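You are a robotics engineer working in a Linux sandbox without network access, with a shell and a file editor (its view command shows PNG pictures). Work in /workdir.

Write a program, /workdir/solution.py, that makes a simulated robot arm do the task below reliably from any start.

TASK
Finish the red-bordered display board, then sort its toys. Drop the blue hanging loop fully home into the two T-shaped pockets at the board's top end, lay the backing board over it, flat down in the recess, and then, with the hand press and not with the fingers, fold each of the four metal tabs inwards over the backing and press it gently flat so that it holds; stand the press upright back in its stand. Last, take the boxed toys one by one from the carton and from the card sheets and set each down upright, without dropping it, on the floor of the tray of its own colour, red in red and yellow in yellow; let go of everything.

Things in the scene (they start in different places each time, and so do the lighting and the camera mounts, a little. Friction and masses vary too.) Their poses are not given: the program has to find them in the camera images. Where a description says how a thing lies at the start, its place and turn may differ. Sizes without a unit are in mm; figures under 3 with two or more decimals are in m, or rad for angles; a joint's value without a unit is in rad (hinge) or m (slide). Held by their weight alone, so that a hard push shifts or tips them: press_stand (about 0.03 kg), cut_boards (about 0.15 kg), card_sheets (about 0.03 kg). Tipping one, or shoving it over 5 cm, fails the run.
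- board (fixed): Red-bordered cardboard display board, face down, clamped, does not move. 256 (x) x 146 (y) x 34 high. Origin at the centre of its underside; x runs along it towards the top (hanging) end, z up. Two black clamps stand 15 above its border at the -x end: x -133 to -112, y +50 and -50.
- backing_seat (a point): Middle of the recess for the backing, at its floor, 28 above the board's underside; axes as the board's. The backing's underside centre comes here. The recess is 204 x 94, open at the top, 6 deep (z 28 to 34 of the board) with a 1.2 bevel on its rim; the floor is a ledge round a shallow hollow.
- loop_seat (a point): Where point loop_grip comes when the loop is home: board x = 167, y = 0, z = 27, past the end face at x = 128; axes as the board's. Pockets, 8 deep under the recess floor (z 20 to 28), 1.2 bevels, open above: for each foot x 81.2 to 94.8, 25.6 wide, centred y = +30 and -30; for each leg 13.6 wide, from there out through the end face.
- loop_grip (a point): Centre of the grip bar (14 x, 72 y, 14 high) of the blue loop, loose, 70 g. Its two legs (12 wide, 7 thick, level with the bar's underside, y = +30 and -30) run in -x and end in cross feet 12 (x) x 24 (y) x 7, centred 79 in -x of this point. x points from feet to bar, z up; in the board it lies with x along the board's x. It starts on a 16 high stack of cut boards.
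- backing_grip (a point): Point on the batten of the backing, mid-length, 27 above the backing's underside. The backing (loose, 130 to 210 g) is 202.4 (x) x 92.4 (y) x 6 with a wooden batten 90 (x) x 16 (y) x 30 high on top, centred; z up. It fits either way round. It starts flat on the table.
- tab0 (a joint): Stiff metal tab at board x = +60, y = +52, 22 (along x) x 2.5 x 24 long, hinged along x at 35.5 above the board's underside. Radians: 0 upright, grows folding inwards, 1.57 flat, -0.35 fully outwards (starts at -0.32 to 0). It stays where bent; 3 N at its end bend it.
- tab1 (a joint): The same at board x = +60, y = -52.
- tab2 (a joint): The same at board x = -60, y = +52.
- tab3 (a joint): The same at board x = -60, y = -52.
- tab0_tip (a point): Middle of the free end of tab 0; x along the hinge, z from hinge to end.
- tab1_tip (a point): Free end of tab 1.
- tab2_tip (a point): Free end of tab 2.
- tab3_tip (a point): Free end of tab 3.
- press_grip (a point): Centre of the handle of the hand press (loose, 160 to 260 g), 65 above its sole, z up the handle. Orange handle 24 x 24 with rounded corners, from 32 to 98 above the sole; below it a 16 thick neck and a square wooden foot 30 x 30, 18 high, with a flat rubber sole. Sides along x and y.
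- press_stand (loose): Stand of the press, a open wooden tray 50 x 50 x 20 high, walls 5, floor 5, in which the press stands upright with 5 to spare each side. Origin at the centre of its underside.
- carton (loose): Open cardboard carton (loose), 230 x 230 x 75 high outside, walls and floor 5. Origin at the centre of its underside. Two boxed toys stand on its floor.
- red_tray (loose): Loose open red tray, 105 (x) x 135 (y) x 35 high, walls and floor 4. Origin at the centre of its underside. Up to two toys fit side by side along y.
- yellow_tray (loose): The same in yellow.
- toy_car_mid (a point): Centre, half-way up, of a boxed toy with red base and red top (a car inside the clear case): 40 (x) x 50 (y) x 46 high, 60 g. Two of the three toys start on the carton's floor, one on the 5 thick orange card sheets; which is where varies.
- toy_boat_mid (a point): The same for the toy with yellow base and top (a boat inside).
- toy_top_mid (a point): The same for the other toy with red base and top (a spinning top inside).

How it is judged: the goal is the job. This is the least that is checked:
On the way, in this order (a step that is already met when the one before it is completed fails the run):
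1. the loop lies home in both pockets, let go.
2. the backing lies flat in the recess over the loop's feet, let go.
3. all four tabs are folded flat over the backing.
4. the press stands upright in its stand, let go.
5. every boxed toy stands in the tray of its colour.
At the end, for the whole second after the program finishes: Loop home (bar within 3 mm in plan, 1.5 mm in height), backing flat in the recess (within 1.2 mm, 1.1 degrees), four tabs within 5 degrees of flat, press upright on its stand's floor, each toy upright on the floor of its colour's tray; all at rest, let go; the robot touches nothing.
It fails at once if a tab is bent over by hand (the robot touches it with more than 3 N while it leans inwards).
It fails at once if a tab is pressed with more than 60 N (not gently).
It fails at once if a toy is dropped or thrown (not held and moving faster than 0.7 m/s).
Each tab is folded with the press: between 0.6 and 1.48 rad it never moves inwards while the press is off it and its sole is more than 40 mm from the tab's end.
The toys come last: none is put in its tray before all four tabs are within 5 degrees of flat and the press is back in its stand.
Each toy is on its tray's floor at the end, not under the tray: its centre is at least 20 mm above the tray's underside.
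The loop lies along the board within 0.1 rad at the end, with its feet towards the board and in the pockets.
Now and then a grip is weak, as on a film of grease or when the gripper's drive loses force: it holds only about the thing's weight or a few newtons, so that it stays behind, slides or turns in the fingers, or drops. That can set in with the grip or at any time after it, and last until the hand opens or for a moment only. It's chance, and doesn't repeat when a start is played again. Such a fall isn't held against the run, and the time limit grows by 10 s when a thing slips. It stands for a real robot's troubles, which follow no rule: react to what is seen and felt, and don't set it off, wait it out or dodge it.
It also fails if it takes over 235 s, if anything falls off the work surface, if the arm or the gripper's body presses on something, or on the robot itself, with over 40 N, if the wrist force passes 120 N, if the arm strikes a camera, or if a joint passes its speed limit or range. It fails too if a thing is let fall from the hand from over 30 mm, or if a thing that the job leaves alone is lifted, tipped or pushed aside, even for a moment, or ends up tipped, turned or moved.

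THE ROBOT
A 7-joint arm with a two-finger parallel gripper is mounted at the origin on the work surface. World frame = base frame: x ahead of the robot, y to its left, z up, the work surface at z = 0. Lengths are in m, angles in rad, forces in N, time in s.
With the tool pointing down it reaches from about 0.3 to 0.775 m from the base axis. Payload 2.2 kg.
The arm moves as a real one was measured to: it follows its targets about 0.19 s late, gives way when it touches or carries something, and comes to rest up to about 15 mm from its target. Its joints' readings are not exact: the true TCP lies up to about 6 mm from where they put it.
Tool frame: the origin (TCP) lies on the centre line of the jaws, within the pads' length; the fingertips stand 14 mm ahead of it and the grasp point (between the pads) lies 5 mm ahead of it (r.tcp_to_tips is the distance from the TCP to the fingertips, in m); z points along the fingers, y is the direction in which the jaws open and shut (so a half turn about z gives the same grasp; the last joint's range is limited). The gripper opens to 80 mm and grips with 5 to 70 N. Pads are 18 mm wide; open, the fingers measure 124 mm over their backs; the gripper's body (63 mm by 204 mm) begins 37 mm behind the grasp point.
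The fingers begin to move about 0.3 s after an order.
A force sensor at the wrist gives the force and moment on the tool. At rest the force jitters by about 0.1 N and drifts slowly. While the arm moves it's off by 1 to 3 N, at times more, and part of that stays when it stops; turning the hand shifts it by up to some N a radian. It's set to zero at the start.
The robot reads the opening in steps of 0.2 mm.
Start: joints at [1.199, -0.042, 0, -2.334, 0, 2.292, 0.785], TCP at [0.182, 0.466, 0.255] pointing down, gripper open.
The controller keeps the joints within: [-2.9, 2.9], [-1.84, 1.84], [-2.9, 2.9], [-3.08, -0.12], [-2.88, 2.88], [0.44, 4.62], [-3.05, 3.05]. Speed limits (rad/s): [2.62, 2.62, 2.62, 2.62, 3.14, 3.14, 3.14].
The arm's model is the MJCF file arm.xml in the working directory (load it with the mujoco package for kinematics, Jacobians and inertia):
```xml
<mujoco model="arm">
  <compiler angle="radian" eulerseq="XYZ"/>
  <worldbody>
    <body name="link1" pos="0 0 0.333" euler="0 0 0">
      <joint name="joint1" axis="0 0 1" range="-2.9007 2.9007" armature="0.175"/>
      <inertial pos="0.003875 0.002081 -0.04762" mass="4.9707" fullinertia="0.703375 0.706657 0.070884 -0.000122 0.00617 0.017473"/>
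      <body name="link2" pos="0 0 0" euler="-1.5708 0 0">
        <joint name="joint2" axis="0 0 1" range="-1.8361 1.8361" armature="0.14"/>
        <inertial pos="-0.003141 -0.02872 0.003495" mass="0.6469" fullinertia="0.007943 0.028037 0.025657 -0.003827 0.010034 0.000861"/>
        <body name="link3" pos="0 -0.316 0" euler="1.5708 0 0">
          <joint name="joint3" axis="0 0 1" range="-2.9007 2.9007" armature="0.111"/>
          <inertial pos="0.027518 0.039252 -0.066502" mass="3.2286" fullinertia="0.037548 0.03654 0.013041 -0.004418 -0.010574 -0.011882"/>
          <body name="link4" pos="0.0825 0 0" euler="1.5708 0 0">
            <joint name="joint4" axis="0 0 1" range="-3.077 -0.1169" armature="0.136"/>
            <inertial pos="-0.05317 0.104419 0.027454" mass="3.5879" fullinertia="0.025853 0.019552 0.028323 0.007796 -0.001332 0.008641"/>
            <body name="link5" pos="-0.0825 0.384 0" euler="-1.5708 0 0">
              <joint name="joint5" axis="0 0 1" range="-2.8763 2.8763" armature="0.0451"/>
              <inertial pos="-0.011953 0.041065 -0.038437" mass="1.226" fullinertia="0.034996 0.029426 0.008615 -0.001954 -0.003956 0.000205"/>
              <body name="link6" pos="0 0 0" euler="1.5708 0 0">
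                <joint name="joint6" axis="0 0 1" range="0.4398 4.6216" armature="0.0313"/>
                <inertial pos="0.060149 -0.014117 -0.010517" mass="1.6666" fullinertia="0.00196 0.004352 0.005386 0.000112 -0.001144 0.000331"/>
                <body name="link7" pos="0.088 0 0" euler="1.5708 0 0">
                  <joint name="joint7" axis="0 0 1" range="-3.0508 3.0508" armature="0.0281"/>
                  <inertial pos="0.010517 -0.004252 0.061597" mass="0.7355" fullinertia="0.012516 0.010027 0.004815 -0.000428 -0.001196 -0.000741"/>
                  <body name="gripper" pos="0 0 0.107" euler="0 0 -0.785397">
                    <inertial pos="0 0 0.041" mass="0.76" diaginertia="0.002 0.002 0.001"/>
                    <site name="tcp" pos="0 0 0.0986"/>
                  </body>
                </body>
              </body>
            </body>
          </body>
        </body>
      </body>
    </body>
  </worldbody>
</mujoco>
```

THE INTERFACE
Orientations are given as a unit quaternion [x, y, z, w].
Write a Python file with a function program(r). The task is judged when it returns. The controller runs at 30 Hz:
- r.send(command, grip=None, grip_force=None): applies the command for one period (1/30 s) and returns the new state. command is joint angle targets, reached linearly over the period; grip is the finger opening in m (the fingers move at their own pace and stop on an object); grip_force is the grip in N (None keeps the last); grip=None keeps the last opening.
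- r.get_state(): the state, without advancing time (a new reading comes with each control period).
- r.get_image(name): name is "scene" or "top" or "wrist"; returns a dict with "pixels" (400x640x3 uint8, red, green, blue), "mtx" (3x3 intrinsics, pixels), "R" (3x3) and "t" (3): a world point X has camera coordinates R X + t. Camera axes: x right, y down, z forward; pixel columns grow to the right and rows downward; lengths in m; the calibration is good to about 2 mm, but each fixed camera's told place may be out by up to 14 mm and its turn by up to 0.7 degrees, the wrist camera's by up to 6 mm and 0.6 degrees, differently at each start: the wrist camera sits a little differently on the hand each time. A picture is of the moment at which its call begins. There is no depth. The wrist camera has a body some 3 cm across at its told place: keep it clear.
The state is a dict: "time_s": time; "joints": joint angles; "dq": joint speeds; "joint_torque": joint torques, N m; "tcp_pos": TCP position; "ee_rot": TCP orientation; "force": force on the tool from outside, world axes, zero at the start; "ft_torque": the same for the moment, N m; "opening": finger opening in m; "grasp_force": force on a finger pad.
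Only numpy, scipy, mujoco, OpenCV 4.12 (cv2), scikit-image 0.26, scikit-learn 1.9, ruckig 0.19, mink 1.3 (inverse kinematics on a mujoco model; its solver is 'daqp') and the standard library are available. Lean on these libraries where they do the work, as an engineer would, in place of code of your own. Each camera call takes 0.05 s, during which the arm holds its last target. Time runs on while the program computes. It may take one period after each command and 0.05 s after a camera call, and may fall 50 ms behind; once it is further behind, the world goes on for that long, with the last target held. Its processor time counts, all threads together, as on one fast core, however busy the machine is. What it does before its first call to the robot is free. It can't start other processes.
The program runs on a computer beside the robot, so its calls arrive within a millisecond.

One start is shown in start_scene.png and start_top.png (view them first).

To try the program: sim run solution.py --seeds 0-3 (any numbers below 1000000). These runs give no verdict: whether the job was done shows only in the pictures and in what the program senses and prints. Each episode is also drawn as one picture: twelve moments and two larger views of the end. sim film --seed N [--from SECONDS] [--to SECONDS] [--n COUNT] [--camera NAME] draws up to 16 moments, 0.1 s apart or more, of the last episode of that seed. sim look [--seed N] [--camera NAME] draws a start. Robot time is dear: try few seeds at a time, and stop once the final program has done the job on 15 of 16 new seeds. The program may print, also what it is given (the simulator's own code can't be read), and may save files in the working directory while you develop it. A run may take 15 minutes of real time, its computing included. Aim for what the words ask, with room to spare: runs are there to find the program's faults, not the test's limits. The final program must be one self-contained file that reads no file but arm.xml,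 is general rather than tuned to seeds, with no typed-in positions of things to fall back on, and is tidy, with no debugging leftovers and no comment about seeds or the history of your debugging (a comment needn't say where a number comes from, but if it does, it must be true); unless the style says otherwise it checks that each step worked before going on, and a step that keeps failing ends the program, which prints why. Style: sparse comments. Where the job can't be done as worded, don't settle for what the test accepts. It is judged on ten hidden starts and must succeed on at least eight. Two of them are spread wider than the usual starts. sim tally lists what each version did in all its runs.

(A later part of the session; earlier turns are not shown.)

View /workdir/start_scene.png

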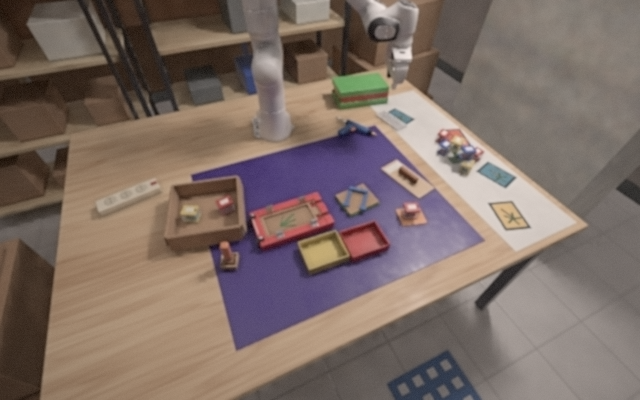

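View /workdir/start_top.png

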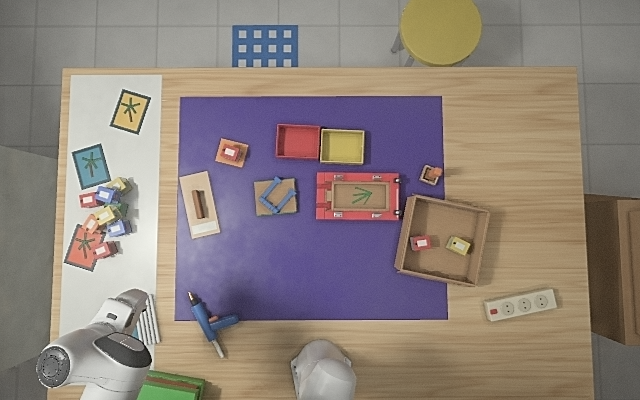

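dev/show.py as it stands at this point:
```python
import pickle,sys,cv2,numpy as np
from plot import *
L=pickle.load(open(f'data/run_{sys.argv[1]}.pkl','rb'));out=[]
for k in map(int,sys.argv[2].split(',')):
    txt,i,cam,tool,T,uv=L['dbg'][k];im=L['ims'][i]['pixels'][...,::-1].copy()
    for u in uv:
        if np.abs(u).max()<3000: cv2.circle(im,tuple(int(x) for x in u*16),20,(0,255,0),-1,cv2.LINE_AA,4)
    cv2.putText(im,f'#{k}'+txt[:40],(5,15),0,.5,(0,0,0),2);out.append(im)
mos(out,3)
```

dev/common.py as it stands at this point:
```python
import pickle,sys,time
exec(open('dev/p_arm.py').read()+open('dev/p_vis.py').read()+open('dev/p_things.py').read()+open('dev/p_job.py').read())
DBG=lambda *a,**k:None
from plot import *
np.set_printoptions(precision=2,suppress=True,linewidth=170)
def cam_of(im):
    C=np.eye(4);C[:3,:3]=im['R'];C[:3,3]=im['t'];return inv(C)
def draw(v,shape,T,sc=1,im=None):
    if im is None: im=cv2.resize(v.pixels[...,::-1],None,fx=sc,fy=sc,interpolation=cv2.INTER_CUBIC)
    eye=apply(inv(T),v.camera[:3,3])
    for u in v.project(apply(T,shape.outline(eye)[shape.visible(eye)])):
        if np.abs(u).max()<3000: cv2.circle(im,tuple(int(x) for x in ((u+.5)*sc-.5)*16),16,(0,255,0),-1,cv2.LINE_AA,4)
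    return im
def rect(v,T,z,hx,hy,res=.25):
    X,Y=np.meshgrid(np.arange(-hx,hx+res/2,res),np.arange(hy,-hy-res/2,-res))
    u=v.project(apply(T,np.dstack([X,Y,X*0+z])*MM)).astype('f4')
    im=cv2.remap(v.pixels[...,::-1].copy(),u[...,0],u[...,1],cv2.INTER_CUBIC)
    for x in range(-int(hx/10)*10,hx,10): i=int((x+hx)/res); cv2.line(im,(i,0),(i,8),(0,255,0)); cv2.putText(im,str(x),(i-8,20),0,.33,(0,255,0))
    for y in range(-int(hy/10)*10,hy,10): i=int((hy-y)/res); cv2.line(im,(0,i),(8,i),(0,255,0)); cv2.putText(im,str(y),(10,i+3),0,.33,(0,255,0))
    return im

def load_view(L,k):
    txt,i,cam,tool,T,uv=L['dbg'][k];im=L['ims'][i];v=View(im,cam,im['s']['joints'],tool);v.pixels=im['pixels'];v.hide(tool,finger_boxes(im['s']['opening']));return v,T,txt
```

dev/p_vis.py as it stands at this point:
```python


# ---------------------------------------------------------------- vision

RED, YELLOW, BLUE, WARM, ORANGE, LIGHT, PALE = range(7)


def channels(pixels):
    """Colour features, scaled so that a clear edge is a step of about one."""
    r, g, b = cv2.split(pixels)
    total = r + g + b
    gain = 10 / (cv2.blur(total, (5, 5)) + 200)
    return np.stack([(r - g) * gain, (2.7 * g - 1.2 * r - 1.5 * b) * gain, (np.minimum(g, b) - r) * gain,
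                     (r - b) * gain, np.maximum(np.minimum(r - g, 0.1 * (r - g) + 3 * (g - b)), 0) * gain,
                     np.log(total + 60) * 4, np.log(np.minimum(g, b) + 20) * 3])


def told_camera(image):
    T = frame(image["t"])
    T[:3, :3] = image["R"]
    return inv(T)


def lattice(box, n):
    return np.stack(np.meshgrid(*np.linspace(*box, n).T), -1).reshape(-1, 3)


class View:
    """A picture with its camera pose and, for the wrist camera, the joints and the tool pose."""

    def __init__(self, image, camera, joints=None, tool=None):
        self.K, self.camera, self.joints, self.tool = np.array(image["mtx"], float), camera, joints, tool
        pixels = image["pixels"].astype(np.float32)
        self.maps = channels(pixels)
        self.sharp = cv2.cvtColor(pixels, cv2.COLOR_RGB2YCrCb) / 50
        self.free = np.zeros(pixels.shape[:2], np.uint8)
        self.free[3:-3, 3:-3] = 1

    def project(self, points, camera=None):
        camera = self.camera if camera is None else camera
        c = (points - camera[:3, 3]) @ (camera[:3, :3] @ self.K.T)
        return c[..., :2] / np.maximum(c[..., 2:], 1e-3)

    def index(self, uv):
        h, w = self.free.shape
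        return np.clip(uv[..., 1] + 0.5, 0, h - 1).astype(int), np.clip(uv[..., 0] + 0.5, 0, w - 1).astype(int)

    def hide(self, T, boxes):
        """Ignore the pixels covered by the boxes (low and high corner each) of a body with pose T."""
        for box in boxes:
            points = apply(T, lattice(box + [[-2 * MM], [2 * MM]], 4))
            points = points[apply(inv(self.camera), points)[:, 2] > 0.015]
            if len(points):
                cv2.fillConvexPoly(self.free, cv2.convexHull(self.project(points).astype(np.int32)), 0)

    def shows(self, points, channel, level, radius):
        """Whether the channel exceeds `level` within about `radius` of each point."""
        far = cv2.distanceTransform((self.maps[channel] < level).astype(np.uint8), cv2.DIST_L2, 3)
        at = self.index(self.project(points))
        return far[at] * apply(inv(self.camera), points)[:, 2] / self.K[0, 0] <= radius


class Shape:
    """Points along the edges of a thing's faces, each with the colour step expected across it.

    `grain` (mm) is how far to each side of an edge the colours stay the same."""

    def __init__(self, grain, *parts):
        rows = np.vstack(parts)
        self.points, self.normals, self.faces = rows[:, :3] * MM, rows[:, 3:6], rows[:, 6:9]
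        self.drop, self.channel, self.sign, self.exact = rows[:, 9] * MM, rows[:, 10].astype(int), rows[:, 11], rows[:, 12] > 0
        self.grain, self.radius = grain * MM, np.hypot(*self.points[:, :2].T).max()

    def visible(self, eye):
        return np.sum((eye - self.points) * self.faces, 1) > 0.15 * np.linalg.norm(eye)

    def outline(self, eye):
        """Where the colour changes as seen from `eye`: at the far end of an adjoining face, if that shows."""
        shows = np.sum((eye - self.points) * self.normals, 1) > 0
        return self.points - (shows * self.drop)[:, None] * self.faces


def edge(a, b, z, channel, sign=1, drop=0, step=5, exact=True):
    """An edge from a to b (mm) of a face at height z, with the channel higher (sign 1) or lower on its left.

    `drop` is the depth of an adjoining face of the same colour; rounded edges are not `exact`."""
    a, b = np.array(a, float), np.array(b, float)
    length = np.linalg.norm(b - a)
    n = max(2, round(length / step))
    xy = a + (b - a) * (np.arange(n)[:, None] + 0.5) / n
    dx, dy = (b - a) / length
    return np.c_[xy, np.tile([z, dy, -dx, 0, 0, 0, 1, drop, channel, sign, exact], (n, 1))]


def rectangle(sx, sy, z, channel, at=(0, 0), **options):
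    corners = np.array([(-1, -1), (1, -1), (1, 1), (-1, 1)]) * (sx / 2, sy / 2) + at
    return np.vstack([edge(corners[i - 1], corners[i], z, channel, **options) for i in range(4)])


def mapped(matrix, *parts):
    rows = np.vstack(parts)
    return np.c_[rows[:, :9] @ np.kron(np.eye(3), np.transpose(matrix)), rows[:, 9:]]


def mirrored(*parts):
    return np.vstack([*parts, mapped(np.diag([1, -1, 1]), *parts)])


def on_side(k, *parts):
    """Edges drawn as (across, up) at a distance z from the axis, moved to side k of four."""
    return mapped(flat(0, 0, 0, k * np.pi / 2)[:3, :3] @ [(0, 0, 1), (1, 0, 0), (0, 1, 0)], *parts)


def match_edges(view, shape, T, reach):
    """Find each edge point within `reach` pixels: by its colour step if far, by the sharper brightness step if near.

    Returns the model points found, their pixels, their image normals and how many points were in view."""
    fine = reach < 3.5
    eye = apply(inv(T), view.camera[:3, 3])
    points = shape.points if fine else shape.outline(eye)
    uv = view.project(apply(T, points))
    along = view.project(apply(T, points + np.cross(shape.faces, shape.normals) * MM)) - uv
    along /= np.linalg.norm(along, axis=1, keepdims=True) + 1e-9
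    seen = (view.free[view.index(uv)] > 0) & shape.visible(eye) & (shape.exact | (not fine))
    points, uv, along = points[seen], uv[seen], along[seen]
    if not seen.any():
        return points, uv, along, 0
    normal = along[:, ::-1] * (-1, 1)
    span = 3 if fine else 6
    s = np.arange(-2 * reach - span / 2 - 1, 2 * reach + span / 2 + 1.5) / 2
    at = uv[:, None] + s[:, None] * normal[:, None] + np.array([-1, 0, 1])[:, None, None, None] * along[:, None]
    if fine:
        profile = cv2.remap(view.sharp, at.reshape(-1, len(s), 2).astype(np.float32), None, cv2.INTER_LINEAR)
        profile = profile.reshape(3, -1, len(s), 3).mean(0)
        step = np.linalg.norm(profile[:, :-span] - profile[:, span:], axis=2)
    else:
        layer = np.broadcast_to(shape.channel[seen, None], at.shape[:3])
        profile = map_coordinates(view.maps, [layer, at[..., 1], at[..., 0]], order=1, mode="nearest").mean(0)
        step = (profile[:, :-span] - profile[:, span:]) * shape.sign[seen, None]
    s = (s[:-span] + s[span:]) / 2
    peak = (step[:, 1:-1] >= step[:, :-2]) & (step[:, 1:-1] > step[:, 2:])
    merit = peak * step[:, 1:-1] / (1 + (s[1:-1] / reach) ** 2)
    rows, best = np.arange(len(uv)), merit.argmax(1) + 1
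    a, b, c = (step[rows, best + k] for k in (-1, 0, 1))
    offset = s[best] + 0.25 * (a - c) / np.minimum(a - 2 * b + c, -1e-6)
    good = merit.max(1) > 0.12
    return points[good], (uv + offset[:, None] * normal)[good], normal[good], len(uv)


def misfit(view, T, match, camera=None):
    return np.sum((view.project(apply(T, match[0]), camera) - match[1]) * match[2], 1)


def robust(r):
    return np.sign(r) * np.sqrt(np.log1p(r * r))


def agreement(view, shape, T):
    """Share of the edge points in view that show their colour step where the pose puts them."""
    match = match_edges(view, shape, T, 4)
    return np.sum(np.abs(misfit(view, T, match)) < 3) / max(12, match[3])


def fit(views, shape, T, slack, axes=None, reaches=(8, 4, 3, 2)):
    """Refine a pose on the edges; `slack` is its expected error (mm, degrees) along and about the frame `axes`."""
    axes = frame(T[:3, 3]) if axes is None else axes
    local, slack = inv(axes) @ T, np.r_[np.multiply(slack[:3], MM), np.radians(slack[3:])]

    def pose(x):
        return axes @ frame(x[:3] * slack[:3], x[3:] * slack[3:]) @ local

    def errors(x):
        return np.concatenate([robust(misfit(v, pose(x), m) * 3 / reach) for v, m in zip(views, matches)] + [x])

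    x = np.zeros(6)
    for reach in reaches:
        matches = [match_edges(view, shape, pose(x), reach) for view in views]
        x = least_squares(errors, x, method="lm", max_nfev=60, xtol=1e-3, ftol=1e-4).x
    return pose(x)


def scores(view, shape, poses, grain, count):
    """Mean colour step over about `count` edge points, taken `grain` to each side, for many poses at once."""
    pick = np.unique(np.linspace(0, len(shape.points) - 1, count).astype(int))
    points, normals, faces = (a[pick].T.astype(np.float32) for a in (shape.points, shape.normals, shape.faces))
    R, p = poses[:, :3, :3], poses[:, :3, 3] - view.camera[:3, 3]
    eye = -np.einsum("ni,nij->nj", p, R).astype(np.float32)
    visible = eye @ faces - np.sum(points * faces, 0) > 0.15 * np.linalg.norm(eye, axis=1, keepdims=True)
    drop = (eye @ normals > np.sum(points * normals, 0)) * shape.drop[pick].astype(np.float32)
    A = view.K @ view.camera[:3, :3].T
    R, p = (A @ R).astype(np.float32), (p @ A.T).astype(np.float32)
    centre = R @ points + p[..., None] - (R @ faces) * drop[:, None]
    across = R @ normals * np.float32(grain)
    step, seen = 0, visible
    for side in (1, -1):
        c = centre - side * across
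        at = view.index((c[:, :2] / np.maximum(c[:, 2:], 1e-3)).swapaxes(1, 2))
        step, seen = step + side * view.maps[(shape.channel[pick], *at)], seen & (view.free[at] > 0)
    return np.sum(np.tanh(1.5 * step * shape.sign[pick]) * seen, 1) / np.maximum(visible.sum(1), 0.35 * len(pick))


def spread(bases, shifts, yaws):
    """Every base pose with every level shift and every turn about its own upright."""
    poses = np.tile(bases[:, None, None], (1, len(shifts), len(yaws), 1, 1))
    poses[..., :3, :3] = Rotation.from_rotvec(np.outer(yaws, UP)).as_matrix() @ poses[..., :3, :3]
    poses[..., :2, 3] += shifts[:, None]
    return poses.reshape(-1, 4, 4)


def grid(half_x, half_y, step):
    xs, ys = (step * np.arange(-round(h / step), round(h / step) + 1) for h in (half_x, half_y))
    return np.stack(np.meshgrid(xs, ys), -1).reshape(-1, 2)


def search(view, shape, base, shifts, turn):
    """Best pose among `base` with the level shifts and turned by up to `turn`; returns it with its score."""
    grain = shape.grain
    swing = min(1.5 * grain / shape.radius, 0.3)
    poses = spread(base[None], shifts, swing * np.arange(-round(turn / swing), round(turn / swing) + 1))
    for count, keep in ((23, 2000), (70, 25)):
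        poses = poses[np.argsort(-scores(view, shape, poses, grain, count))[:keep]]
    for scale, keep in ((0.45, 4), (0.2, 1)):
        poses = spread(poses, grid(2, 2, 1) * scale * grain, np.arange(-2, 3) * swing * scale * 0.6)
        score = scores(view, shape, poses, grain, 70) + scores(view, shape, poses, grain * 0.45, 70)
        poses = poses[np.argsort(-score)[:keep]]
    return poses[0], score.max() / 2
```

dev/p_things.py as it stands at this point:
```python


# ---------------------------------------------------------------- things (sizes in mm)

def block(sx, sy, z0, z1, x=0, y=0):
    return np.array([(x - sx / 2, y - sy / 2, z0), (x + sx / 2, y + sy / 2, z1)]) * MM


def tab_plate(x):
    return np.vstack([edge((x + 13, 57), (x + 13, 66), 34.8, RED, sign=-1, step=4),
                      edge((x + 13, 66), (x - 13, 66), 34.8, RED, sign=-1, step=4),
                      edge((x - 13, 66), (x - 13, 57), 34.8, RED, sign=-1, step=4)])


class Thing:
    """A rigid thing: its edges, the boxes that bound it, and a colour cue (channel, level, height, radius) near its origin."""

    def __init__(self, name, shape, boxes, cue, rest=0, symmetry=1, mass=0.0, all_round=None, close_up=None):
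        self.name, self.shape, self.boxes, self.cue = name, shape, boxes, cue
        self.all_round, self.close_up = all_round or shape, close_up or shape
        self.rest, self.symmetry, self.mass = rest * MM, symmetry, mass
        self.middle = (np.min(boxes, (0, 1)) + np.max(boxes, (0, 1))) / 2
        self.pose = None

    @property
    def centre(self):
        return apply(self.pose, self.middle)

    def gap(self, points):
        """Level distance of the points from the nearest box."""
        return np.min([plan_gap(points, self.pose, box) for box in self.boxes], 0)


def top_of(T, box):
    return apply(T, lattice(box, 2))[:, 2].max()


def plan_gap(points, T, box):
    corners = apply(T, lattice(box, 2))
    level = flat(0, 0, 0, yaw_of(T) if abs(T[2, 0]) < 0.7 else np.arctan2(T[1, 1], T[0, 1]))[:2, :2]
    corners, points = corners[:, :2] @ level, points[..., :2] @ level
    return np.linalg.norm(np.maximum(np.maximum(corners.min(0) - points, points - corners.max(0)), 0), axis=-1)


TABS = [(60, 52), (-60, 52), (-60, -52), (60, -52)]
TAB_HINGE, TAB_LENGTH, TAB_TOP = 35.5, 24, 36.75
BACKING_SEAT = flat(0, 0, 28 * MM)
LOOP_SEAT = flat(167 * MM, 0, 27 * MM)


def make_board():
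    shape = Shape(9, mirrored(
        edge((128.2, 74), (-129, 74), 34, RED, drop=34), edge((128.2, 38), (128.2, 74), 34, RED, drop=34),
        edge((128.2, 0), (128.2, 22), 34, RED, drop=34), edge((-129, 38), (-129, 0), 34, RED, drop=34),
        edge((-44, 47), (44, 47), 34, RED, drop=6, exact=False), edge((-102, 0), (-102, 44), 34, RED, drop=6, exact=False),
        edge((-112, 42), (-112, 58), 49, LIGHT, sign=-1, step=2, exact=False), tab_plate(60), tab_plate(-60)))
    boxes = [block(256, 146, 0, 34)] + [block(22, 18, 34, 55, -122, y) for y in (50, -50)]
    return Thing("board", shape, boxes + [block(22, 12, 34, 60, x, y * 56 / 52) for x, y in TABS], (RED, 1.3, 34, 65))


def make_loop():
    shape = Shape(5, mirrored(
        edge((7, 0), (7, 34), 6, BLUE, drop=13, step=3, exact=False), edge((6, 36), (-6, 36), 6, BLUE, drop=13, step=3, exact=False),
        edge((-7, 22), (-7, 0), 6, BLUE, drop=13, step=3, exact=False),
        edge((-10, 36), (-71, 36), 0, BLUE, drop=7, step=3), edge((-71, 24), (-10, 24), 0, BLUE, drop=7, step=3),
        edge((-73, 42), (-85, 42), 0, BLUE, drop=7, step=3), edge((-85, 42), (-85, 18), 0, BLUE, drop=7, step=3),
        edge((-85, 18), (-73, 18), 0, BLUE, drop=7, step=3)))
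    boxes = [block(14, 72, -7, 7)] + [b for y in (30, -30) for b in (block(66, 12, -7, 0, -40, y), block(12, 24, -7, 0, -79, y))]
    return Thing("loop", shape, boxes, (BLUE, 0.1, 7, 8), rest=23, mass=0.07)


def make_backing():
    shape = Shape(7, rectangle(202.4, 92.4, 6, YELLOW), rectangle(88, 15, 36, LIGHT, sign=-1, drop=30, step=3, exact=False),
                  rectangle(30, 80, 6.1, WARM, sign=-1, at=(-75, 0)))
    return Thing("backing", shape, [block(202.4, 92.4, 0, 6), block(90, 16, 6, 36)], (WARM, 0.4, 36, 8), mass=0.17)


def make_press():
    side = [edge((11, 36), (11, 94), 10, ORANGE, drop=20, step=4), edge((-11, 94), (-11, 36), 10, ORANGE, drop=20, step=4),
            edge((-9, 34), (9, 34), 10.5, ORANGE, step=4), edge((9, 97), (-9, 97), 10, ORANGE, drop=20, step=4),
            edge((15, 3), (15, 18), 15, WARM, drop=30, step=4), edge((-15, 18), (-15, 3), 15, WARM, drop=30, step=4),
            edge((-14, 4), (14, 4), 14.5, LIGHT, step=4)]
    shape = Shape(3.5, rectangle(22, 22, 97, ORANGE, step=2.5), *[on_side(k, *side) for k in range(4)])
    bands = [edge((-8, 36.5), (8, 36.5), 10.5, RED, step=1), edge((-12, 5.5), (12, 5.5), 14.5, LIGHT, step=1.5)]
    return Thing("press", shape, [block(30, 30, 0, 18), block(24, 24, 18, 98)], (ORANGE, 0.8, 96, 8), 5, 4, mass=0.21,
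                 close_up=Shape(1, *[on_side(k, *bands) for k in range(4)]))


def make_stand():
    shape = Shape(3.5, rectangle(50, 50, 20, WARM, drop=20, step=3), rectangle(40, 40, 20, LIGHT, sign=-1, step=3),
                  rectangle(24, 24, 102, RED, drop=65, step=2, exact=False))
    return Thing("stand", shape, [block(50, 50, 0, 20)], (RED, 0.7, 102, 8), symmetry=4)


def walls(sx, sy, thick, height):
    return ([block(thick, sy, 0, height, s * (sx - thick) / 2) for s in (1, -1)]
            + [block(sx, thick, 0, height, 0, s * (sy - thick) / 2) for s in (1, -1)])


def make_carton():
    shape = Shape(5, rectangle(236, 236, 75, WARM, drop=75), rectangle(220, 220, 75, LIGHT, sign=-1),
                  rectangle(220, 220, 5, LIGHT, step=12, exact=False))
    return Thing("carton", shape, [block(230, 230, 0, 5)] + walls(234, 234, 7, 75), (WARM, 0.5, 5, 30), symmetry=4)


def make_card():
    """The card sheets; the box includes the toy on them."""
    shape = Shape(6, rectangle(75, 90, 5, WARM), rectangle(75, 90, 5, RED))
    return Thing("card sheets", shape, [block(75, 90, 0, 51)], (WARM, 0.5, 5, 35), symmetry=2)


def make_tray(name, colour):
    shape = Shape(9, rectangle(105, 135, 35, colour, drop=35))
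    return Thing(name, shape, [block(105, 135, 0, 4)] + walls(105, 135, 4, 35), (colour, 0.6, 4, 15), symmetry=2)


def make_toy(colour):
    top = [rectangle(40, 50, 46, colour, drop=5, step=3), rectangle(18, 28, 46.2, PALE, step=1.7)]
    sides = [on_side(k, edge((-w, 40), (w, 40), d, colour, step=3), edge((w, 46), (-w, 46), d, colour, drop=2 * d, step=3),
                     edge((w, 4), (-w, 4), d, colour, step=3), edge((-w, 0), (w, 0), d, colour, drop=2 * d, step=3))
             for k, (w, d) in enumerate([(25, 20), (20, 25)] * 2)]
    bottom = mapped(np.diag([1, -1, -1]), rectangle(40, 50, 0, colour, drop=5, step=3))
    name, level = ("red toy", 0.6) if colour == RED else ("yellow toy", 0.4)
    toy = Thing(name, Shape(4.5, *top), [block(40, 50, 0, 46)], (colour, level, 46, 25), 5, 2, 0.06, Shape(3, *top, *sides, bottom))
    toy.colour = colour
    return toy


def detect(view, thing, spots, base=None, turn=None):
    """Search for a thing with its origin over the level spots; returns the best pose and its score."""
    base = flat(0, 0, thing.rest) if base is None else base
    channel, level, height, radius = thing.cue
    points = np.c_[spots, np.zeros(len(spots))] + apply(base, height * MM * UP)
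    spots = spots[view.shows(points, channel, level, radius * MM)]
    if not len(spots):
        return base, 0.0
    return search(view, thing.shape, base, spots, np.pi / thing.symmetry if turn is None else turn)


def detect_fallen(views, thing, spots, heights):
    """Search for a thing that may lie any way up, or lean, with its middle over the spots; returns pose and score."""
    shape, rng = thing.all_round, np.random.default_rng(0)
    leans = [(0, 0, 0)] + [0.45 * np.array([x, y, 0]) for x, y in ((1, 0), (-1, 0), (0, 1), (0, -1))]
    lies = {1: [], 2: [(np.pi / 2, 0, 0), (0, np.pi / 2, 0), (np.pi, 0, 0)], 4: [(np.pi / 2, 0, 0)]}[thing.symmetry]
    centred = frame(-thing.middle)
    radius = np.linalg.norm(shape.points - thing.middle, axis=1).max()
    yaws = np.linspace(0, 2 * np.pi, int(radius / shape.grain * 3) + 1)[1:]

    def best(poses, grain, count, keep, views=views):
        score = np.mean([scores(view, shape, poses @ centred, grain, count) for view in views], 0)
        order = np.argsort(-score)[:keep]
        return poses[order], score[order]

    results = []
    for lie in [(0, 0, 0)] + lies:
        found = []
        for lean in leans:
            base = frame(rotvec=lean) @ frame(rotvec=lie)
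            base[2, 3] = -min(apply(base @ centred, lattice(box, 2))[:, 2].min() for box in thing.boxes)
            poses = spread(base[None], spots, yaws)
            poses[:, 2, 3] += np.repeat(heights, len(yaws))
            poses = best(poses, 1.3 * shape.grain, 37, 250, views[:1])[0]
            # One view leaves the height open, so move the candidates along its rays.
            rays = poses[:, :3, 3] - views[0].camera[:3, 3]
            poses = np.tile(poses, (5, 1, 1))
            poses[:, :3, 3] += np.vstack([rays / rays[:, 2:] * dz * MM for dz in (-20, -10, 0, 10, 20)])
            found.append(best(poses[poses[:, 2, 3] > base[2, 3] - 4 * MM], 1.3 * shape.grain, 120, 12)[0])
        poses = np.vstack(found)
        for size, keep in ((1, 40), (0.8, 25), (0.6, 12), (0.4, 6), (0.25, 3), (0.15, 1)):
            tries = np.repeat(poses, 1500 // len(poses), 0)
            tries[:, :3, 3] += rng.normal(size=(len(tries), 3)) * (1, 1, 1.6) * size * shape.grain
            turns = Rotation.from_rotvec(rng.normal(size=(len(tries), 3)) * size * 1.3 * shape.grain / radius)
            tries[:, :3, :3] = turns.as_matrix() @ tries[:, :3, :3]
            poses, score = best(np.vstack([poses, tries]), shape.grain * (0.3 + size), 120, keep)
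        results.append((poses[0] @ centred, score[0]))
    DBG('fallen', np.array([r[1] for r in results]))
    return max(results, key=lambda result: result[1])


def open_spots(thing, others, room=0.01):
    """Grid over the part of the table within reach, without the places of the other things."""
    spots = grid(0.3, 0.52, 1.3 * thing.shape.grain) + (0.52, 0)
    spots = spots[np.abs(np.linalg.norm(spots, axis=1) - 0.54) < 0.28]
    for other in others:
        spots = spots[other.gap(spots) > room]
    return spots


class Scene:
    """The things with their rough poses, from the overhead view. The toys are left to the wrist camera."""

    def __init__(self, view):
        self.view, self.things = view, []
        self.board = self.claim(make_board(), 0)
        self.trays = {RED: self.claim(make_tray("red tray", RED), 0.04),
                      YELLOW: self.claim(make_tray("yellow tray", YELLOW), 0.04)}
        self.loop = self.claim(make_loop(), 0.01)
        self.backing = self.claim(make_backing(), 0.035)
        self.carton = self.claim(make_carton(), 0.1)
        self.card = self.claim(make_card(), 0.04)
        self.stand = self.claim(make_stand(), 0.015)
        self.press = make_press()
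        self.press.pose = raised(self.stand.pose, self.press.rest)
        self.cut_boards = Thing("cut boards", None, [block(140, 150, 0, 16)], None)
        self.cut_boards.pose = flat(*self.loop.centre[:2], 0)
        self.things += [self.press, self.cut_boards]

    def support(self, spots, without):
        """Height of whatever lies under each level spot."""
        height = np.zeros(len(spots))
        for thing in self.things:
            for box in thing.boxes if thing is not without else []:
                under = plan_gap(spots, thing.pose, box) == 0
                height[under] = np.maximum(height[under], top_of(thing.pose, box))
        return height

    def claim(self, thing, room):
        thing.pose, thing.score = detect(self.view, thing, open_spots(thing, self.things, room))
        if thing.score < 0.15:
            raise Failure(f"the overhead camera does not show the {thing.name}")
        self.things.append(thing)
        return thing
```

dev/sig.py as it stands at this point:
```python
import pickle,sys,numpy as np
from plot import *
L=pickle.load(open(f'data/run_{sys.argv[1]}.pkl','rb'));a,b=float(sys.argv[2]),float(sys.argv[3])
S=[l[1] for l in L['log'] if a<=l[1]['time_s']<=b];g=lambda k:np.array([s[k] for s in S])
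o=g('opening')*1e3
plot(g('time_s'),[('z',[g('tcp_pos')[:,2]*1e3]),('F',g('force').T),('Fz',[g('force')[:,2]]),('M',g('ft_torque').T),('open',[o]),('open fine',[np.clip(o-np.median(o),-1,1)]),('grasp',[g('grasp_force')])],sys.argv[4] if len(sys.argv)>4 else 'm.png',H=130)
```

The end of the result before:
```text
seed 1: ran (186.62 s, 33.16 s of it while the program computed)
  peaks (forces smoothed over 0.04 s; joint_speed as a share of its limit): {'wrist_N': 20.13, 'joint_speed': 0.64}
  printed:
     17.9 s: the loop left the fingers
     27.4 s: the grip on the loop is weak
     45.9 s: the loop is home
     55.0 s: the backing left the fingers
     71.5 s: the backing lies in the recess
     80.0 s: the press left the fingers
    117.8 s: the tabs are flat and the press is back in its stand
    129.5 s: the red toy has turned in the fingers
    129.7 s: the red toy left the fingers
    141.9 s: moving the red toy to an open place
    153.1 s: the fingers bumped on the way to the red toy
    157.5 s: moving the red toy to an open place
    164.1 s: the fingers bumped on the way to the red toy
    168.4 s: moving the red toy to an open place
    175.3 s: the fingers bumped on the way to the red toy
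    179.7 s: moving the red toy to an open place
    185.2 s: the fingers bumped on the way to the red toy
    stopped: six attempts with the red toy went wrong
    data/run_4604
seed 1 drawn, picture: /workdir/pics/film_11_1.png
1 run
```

```bash
cd /workdir; grep -v -E "inspect.*[0-9]  #" data/run_4604.txt | head -90; python dev/show.py 4604 $(grep relocate data/run_4604.txt | sed 's/.*#//' | head -12 | paste -sd,)
```

View /workdir/m.png

```text
  10.2 cal 5 0.153 [  0.04   0.27   1.96  -3.43   7.25 -11.43  -0.87   3.62  -2.44   0.84   3.22   2.14  -0.92   0.89  10.09  -0.94]
  12.0 refine loop 1.000 [-0.45  1.29  0.  ] #0
  14.8 closed loop 13.750 49.998
  14.8 baseline -0.440 0.213 [ 0.06  0.01 -0.27] #1
  17.1 INJECT loop [0.48 0.12 0.09]
  17.9 >> the loop left the fingers
  22.4 fallen [0.8]
  22.4 relocate loop 0.796 [472.39 115.7   16.21] [-0.25 -0.01  0.97] #5
  22.4 relocate loop 0.796 [472.39 115.7   16.21] [-0.25 -0.01  0.97] #6
  26.2 closed loop 13.750 49.960
  26.2 baseline -0.467 0.227 [0.27 0.07 0.14] #7
  27.4 inspect loop 6.322 1.363 0.349 70.002 SLID #9
  27.4 >> the grip on the loop is weak
  29.7 lower [ 0.51 -1.75 -0.73] 2.219
  34.8 fallen [0.86]
  34.8 relocate loop 0.855 [473.95 115.81  16.38] [-0.25 -0.    0.97] #10
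  34.8 relocate loop 0.855 [473.95 115.81  16.38] [-0.25 -0.    0.97] #11
  38.7 closed loop 13.750 49.945
  38.7 baseline -0.399 0.171 [-0.43 -0.12 -0.27] #12
  43.8 lower [ 0.13 -0.75 -1.38] 4.114
  45.9 confirm loop 0.699 [ 1.09 -0.78 -0.93] 0.610 #17
  45.9 >> the loop is home
  48.9 refine backing 0.870 [-4.98  2.29  0.  ] #18
  51.7 closed backing 15.750 49.996
  51.7 baseline -0.382 0.235 [-0.52 -0.13 -0.56] #19
  54.2 INJECT backing [0.45 0.09 0.1 ]
  55.0 >> the backing left the fingers
  59.3 fallen [0.47]
  59.3 relocate backing 0.470 [476.72  -8.74  47.01] [ 0.   -0.28  0.96] #22
  59.3 relocate backing 0.470 [476.72  -8.74  47.01] [ 0.   -0.28  0.96] #23
  63.9 closed backing 15.750 49.992
  63.9 baseline -0.410 0.185 [-0.28  0.26 -0.44] #24
  68.5 lower [-0.08  0.73 -0.66] 6.155
  71.5 confirm backing 1.000 [ 0.45 -0.3  -0.72] 0.538 #29
  71.5 >> the backing lies in the recess
  73.0 refine stand 0.542 [0.56 0.3  0.  ] #30
  75.8 closed press 23.500 49.462
  75.8 baseline 1.477 0.459 [0. 0. 0.] #31
  79.0 INJECT press [ 0.58 -0.1   0.16]
  80.0 >> the press left the fingers
  84.1 fallen [0.63 0.39]
  84.1 relocate press 0.627 [618.1  -82.7   -2.23] [0.01 0.04 1.  ] #35
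  84.1 relocate press 0.627 [618.1  -82.7   -2.23] [0.01 0.04 1.  ] #36
  88.3 closed press 23.500 49.668
  88.3 baseline -0.522 0.410 [0. 0. 0.] #37
  94.7 lower [ 0.46 -1.14 -0.82] 14.284
  99.8 lower [-0.3   3.25 -1.26] 12.866
 104.8 lower [ 0.22  3.82 -1.31] 12.301
 109.9 lower [ 0.07 -0.59 -0.85] 14.197
 112.8 refine stand 0.839 [0.12 0.25 0.  ] #53
 115.8 lower [ 0.67 -0.34  0.17] 2.273
 117.8 confirm stand 0.565 [ 1.02 -0.38  1.49] 0.305 #55
 117.8 >> the tabs are flat and the press is back in its stand
 119.2 refine red tray 0.989 [0.17 2.84 0.  ] #56
 120.3 refine yellow tray 1.000 [0.4  0.11 0.  ] #57
 121.9 toys [('red toy', np.float64(0.91)), ('yellow toy', np.float64(0.85))]
 121.9 toys [('red toy', np.float64(0.25)), ('yellow toy', np.float64(0.85))]
 121.9 refine carton 0.691 [ 0.66 -2.57  0.  ] #58
 121.9 plan 0.270 0.040 0.043 [  0. -29.] 0.000
 124.0 refine red toy 1.000 [-0.14 -0.21  0.  ] #59
 126.4 closed red toy 39.750 49.991
 126.4 baseline 1.714 0.288 [0. 0. 0.] #60
 128.8 INJECT toy [ 0.61 -0.11  0.13]
 129.5 >> the red toy has turned in the fingers
 129.7 >> the red toy left the fingers
 133.9 fallen [0.27 0.24 0.27 0.29]
 133.9 relocate red toy 0.290 [724.41 118.46  44.37] [-0.02  0.34 -0.94] #64
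 133.9 relocate red toy 0.290 [724.41 118.46  44.37] [-0.02  0.34 -0.94] #65
 141.9 fallen [0.28 0.26 0.23 0.32]
 141.9 relocate red toy 0.315 [560.91 -18.37  40.68] [-0.18 -0.13 -0.98] #66
 141.9 relocate red toy 0.315 [560.91 -18.37  40.68] [-0.18 -0.13 -0.98] #67
 141.9 >> moving the red toy to an open place
 153.1 >> the fingers bumped on the way to the red toy
 157.5 fallen [0.29 0.25 0.3  0.29]
 157.5 relocate red toy 0.302 [545.1   57.77  26.61] [-0.78 -0.18 -0.6 ] #68
 157.5 relocate red toy 0.302 [545.1   57.77  26.61] [-0.78 -0.18 -0.6 ] #69
 157.5 >> moving the red toy to an open place
 164.1 >> the fingers bumped on the way to the red toy
 168.4 fallen [0.31 0.27 0.29 0.27]
 168.4 relocate red toy 0.311 [573.84  26.17   5.62] [-0.54 -0.09  0.84] #70
 168.4 relocate red toy 0.311 [573.84  26.17   5.62] [-0.54 -0.09  0.84] #71
 168.4 >> moving the red toy to an open place
 175.3 >> the fingers bumped on the way to the red toy
 179.7 fallen [0.29 0.28 0.34 0.3 ]
 179.7 relocate red toy 0.338 [481.86  60.14  26.6 ] [-0.7   0.09 -0.71] #72
 179.7 relocate red toy 0.338 [481.86  60.14  26.6 ] [-0.7   0.09 -0.71] #73
 179.7 >> moving the red toy to an open place
 185.2 >> the fingers bumped on the way to the red toy
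```

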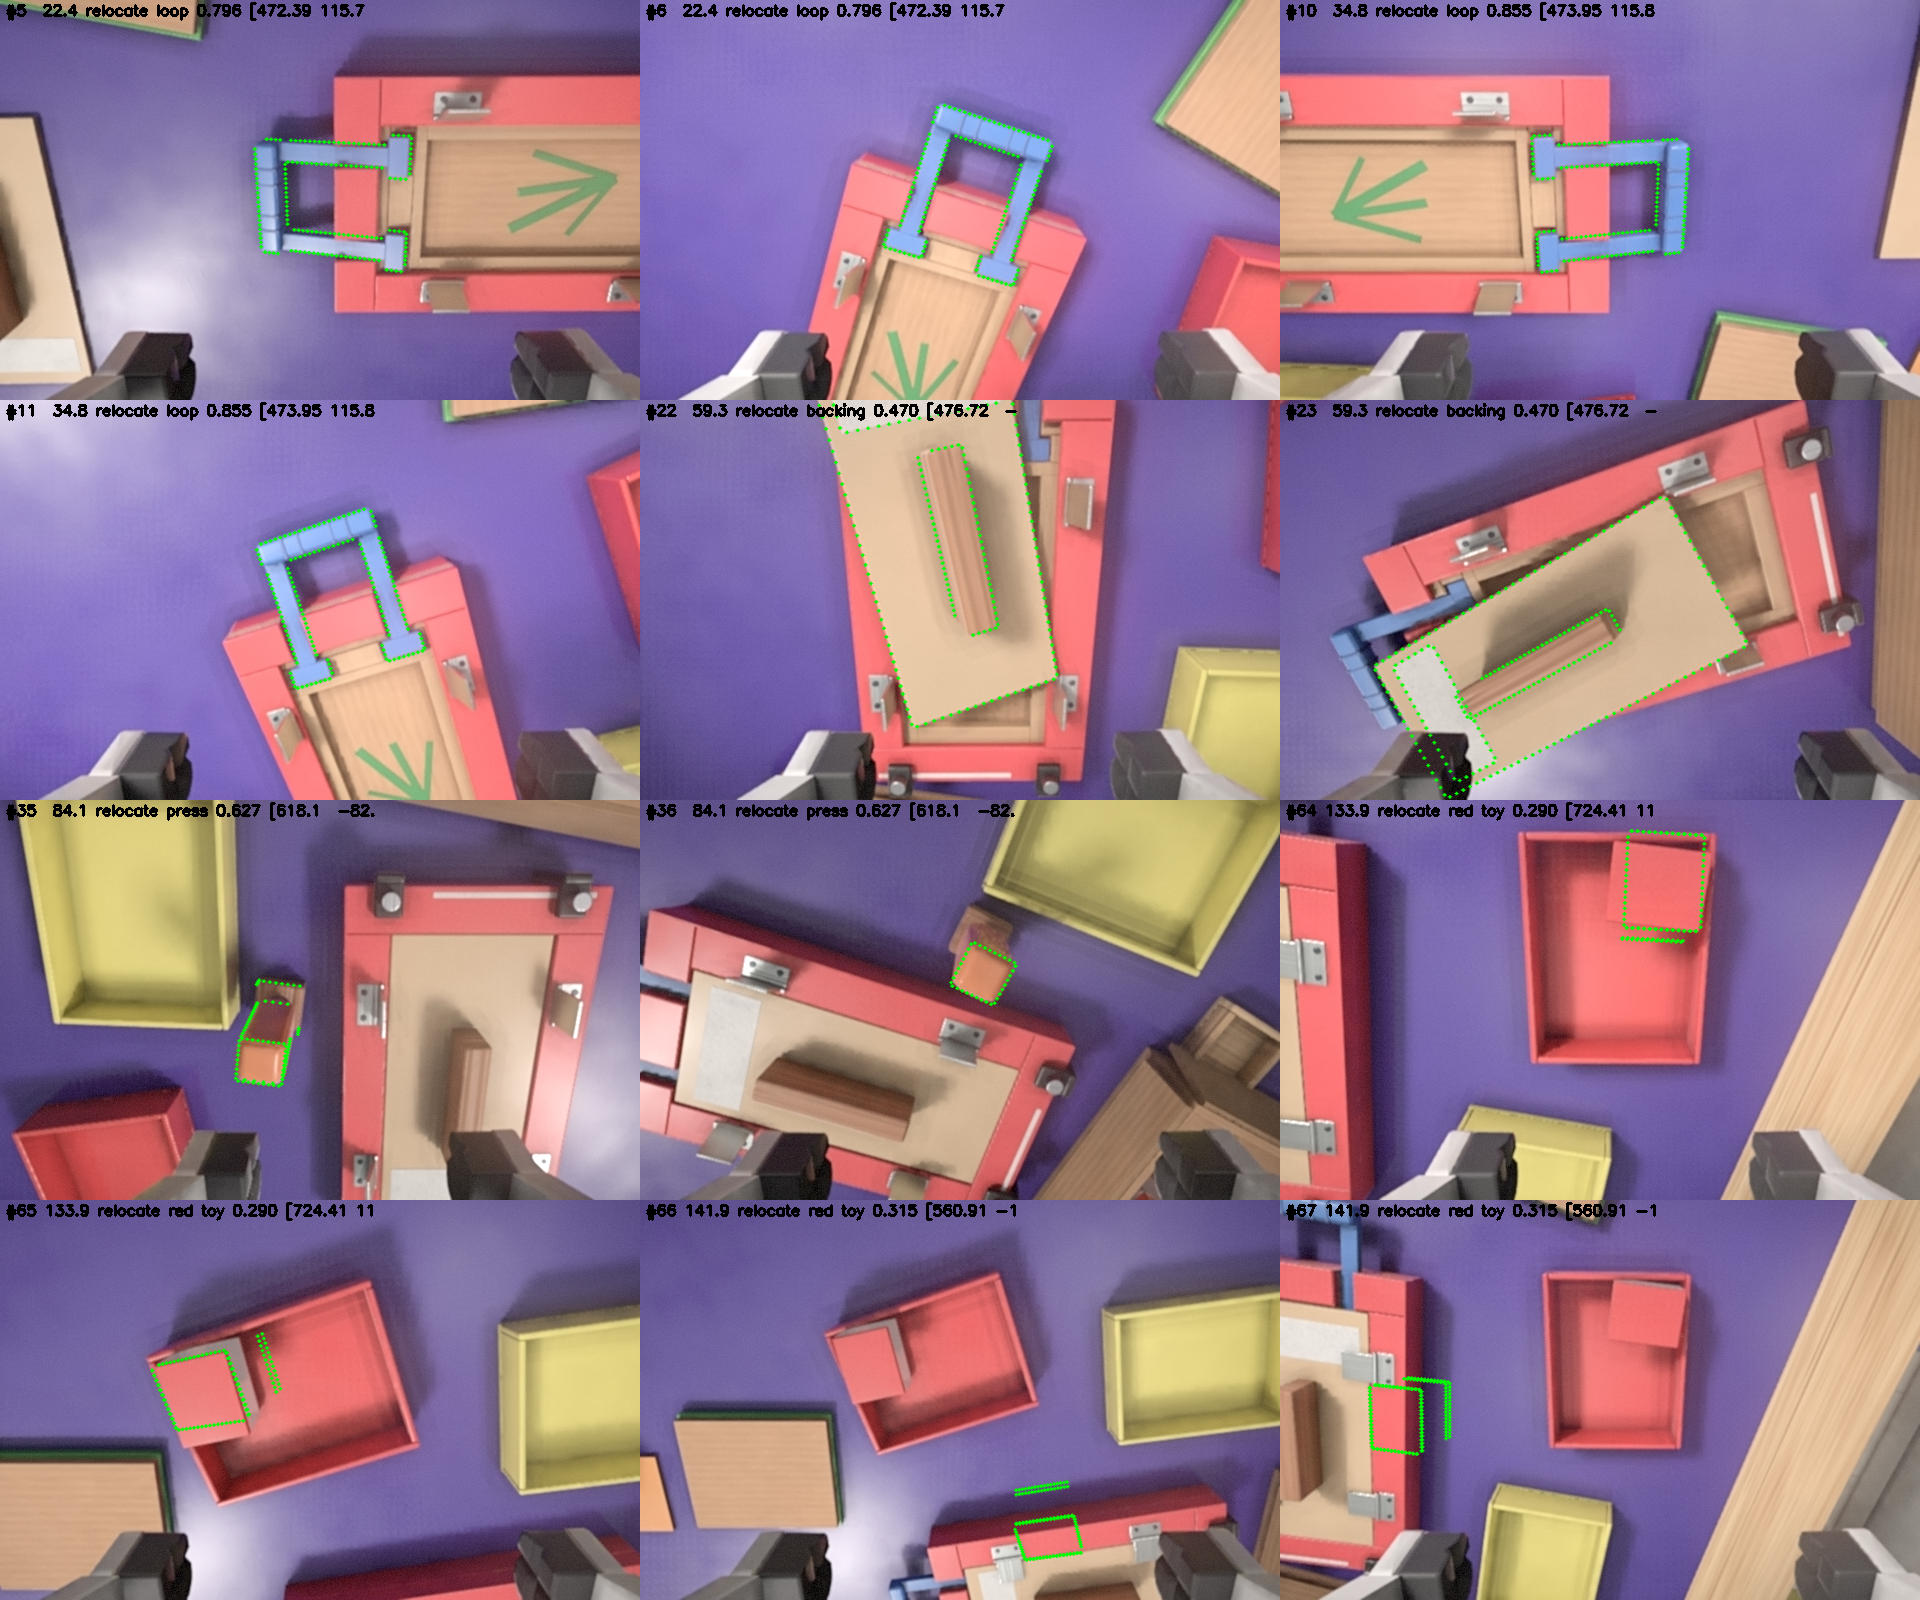

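```bash
cd /workdir; cp data/run_4604.pkl data/run_drop1.pkl; python - <<'E'
def sub(s,a,b,n=1):
    assert s.count(a)>=1,a
    return s.replace(a,b)
s=open('dev/p_vis.py').read()
s=sub(s,"step = (profile[:, :-span] - profile[:, span:]) * shape.sign[seen, None]","step = signed(profile[:, :-span] - profile[:, span:], shape.sign[seen, None])")
s=sub(s,"np.tanh(1.5 * step * shape.sign[pick])","np.tanh(1.5 * signed(step, shape.sign[pick]))")
s=sub(s,"def match_edges","def signed(step, sign):\n    return np.where(sign == 0, np.abs(step), step * sign.astype(step.dtype))\n\n\ndef match_edges")
s=sub(s,"with the channel higher (sign 1) or lower on its left.","with the channel higher (sign 1), lower (-1) or either (0) on its left.")
open('dev/p_vis.py','w').write(s)
s=open('dev/p_things.py').read()
i=s.index('    sides = [on_side(k, edge((-w, 40)');j=s.index('    name, level =')
s=s[:i]+'''    sides = [on_side(k, edge((-w, 40), (w, 40), d, colour, step=4), edge((w, 46), (-w, 46), d, colour, drop=2 * d, step=4),
                     edge((w, 4), (-w, 4), d, colour, step=4), rectangle(2 * w, 46, d, PALE, at=(0, 23), sign=0, step=4))
             for k, (w, d) in enumerate([(25, 20), (20, 25)] * 2)]
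    bottom = mapped(np.diag([1, -1, -1]), rectangle(40, 50, 0, colour, drop=4, step=4), rectangle(40, 50, 0, PALE, sign=0, step=3))
'''+s[j:]
open('dev/p_things.py','w').write(s)
E
cat > dev/f1.py <<'E'
from common import *
import builtins
DBG=lambda *a,**k:print(*a)
L=pickle.load(open(f'data/run_{sys.argv[1]}.pkl','rb'));out=[]
for k in map(int,sys.argv[2].split(',')):
    V=[load_view(L,j)[0] for j in (k,k+1)];txt=L['dbg'][k][0]
    th=make_press() if 'press' in txt else make_toy(RED if 'red' in txt else YELLOW)
    c=V[0].camera;c=c[:3,3]+c[:3,2]*(0.02-c[2,3])/c[2,2]
    spots=c[:2]+grid(.11,.11,1.6*th.all_round.grain);h=np.zeros(len(spots))+.01
    near=V[0].shows(np.c_[spots,h+.02],*th.cue[:2],.035);t=time.time()
    T,s=detect_fallen(V,th,spots[near],h[near]);t=time.time()-t
    T=fit(V,th.all_round,T,(3,)*6,frame(apply(T,th.middle)),(6,4,3))
    print(k,round(s,2),apply(T,th.middle)*1e3,T[2,:3],round(t,1),[round(agreement(v,th.all_round,T),2) for v in V]);out+=[draw(v,th.all_round,T) for v in V]
mos([cv2.resize(o,None,fx=.75,fy=.75) for o in out],4)
E
python dev/f1.py drop1 64,66,68,70
```

View /workdir/m.png

```text
64 0.49 [723.9  117.18  26.55] [ 0.11  0.13 -0.98] 8.5 [np.float64(0.62), np.float64(0.66)]
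66 0.44 [724.44 116.97  27.25] [ 0.1   0.16 -0.98] 9.4 [np.float64(0.85), np.float64(0.66)]
68 0.38 [544.62  51.66  42.7 ] [ 0.31  0.07 -0.95] 11.0 [np.float64(0.31), np.float64(0.42)]
70 0.52 [481.71  77.74  21.95] [ 0.46  0.12 -0.88] 7.9 [np.float64(0.45), np.float64(0.77)]
```

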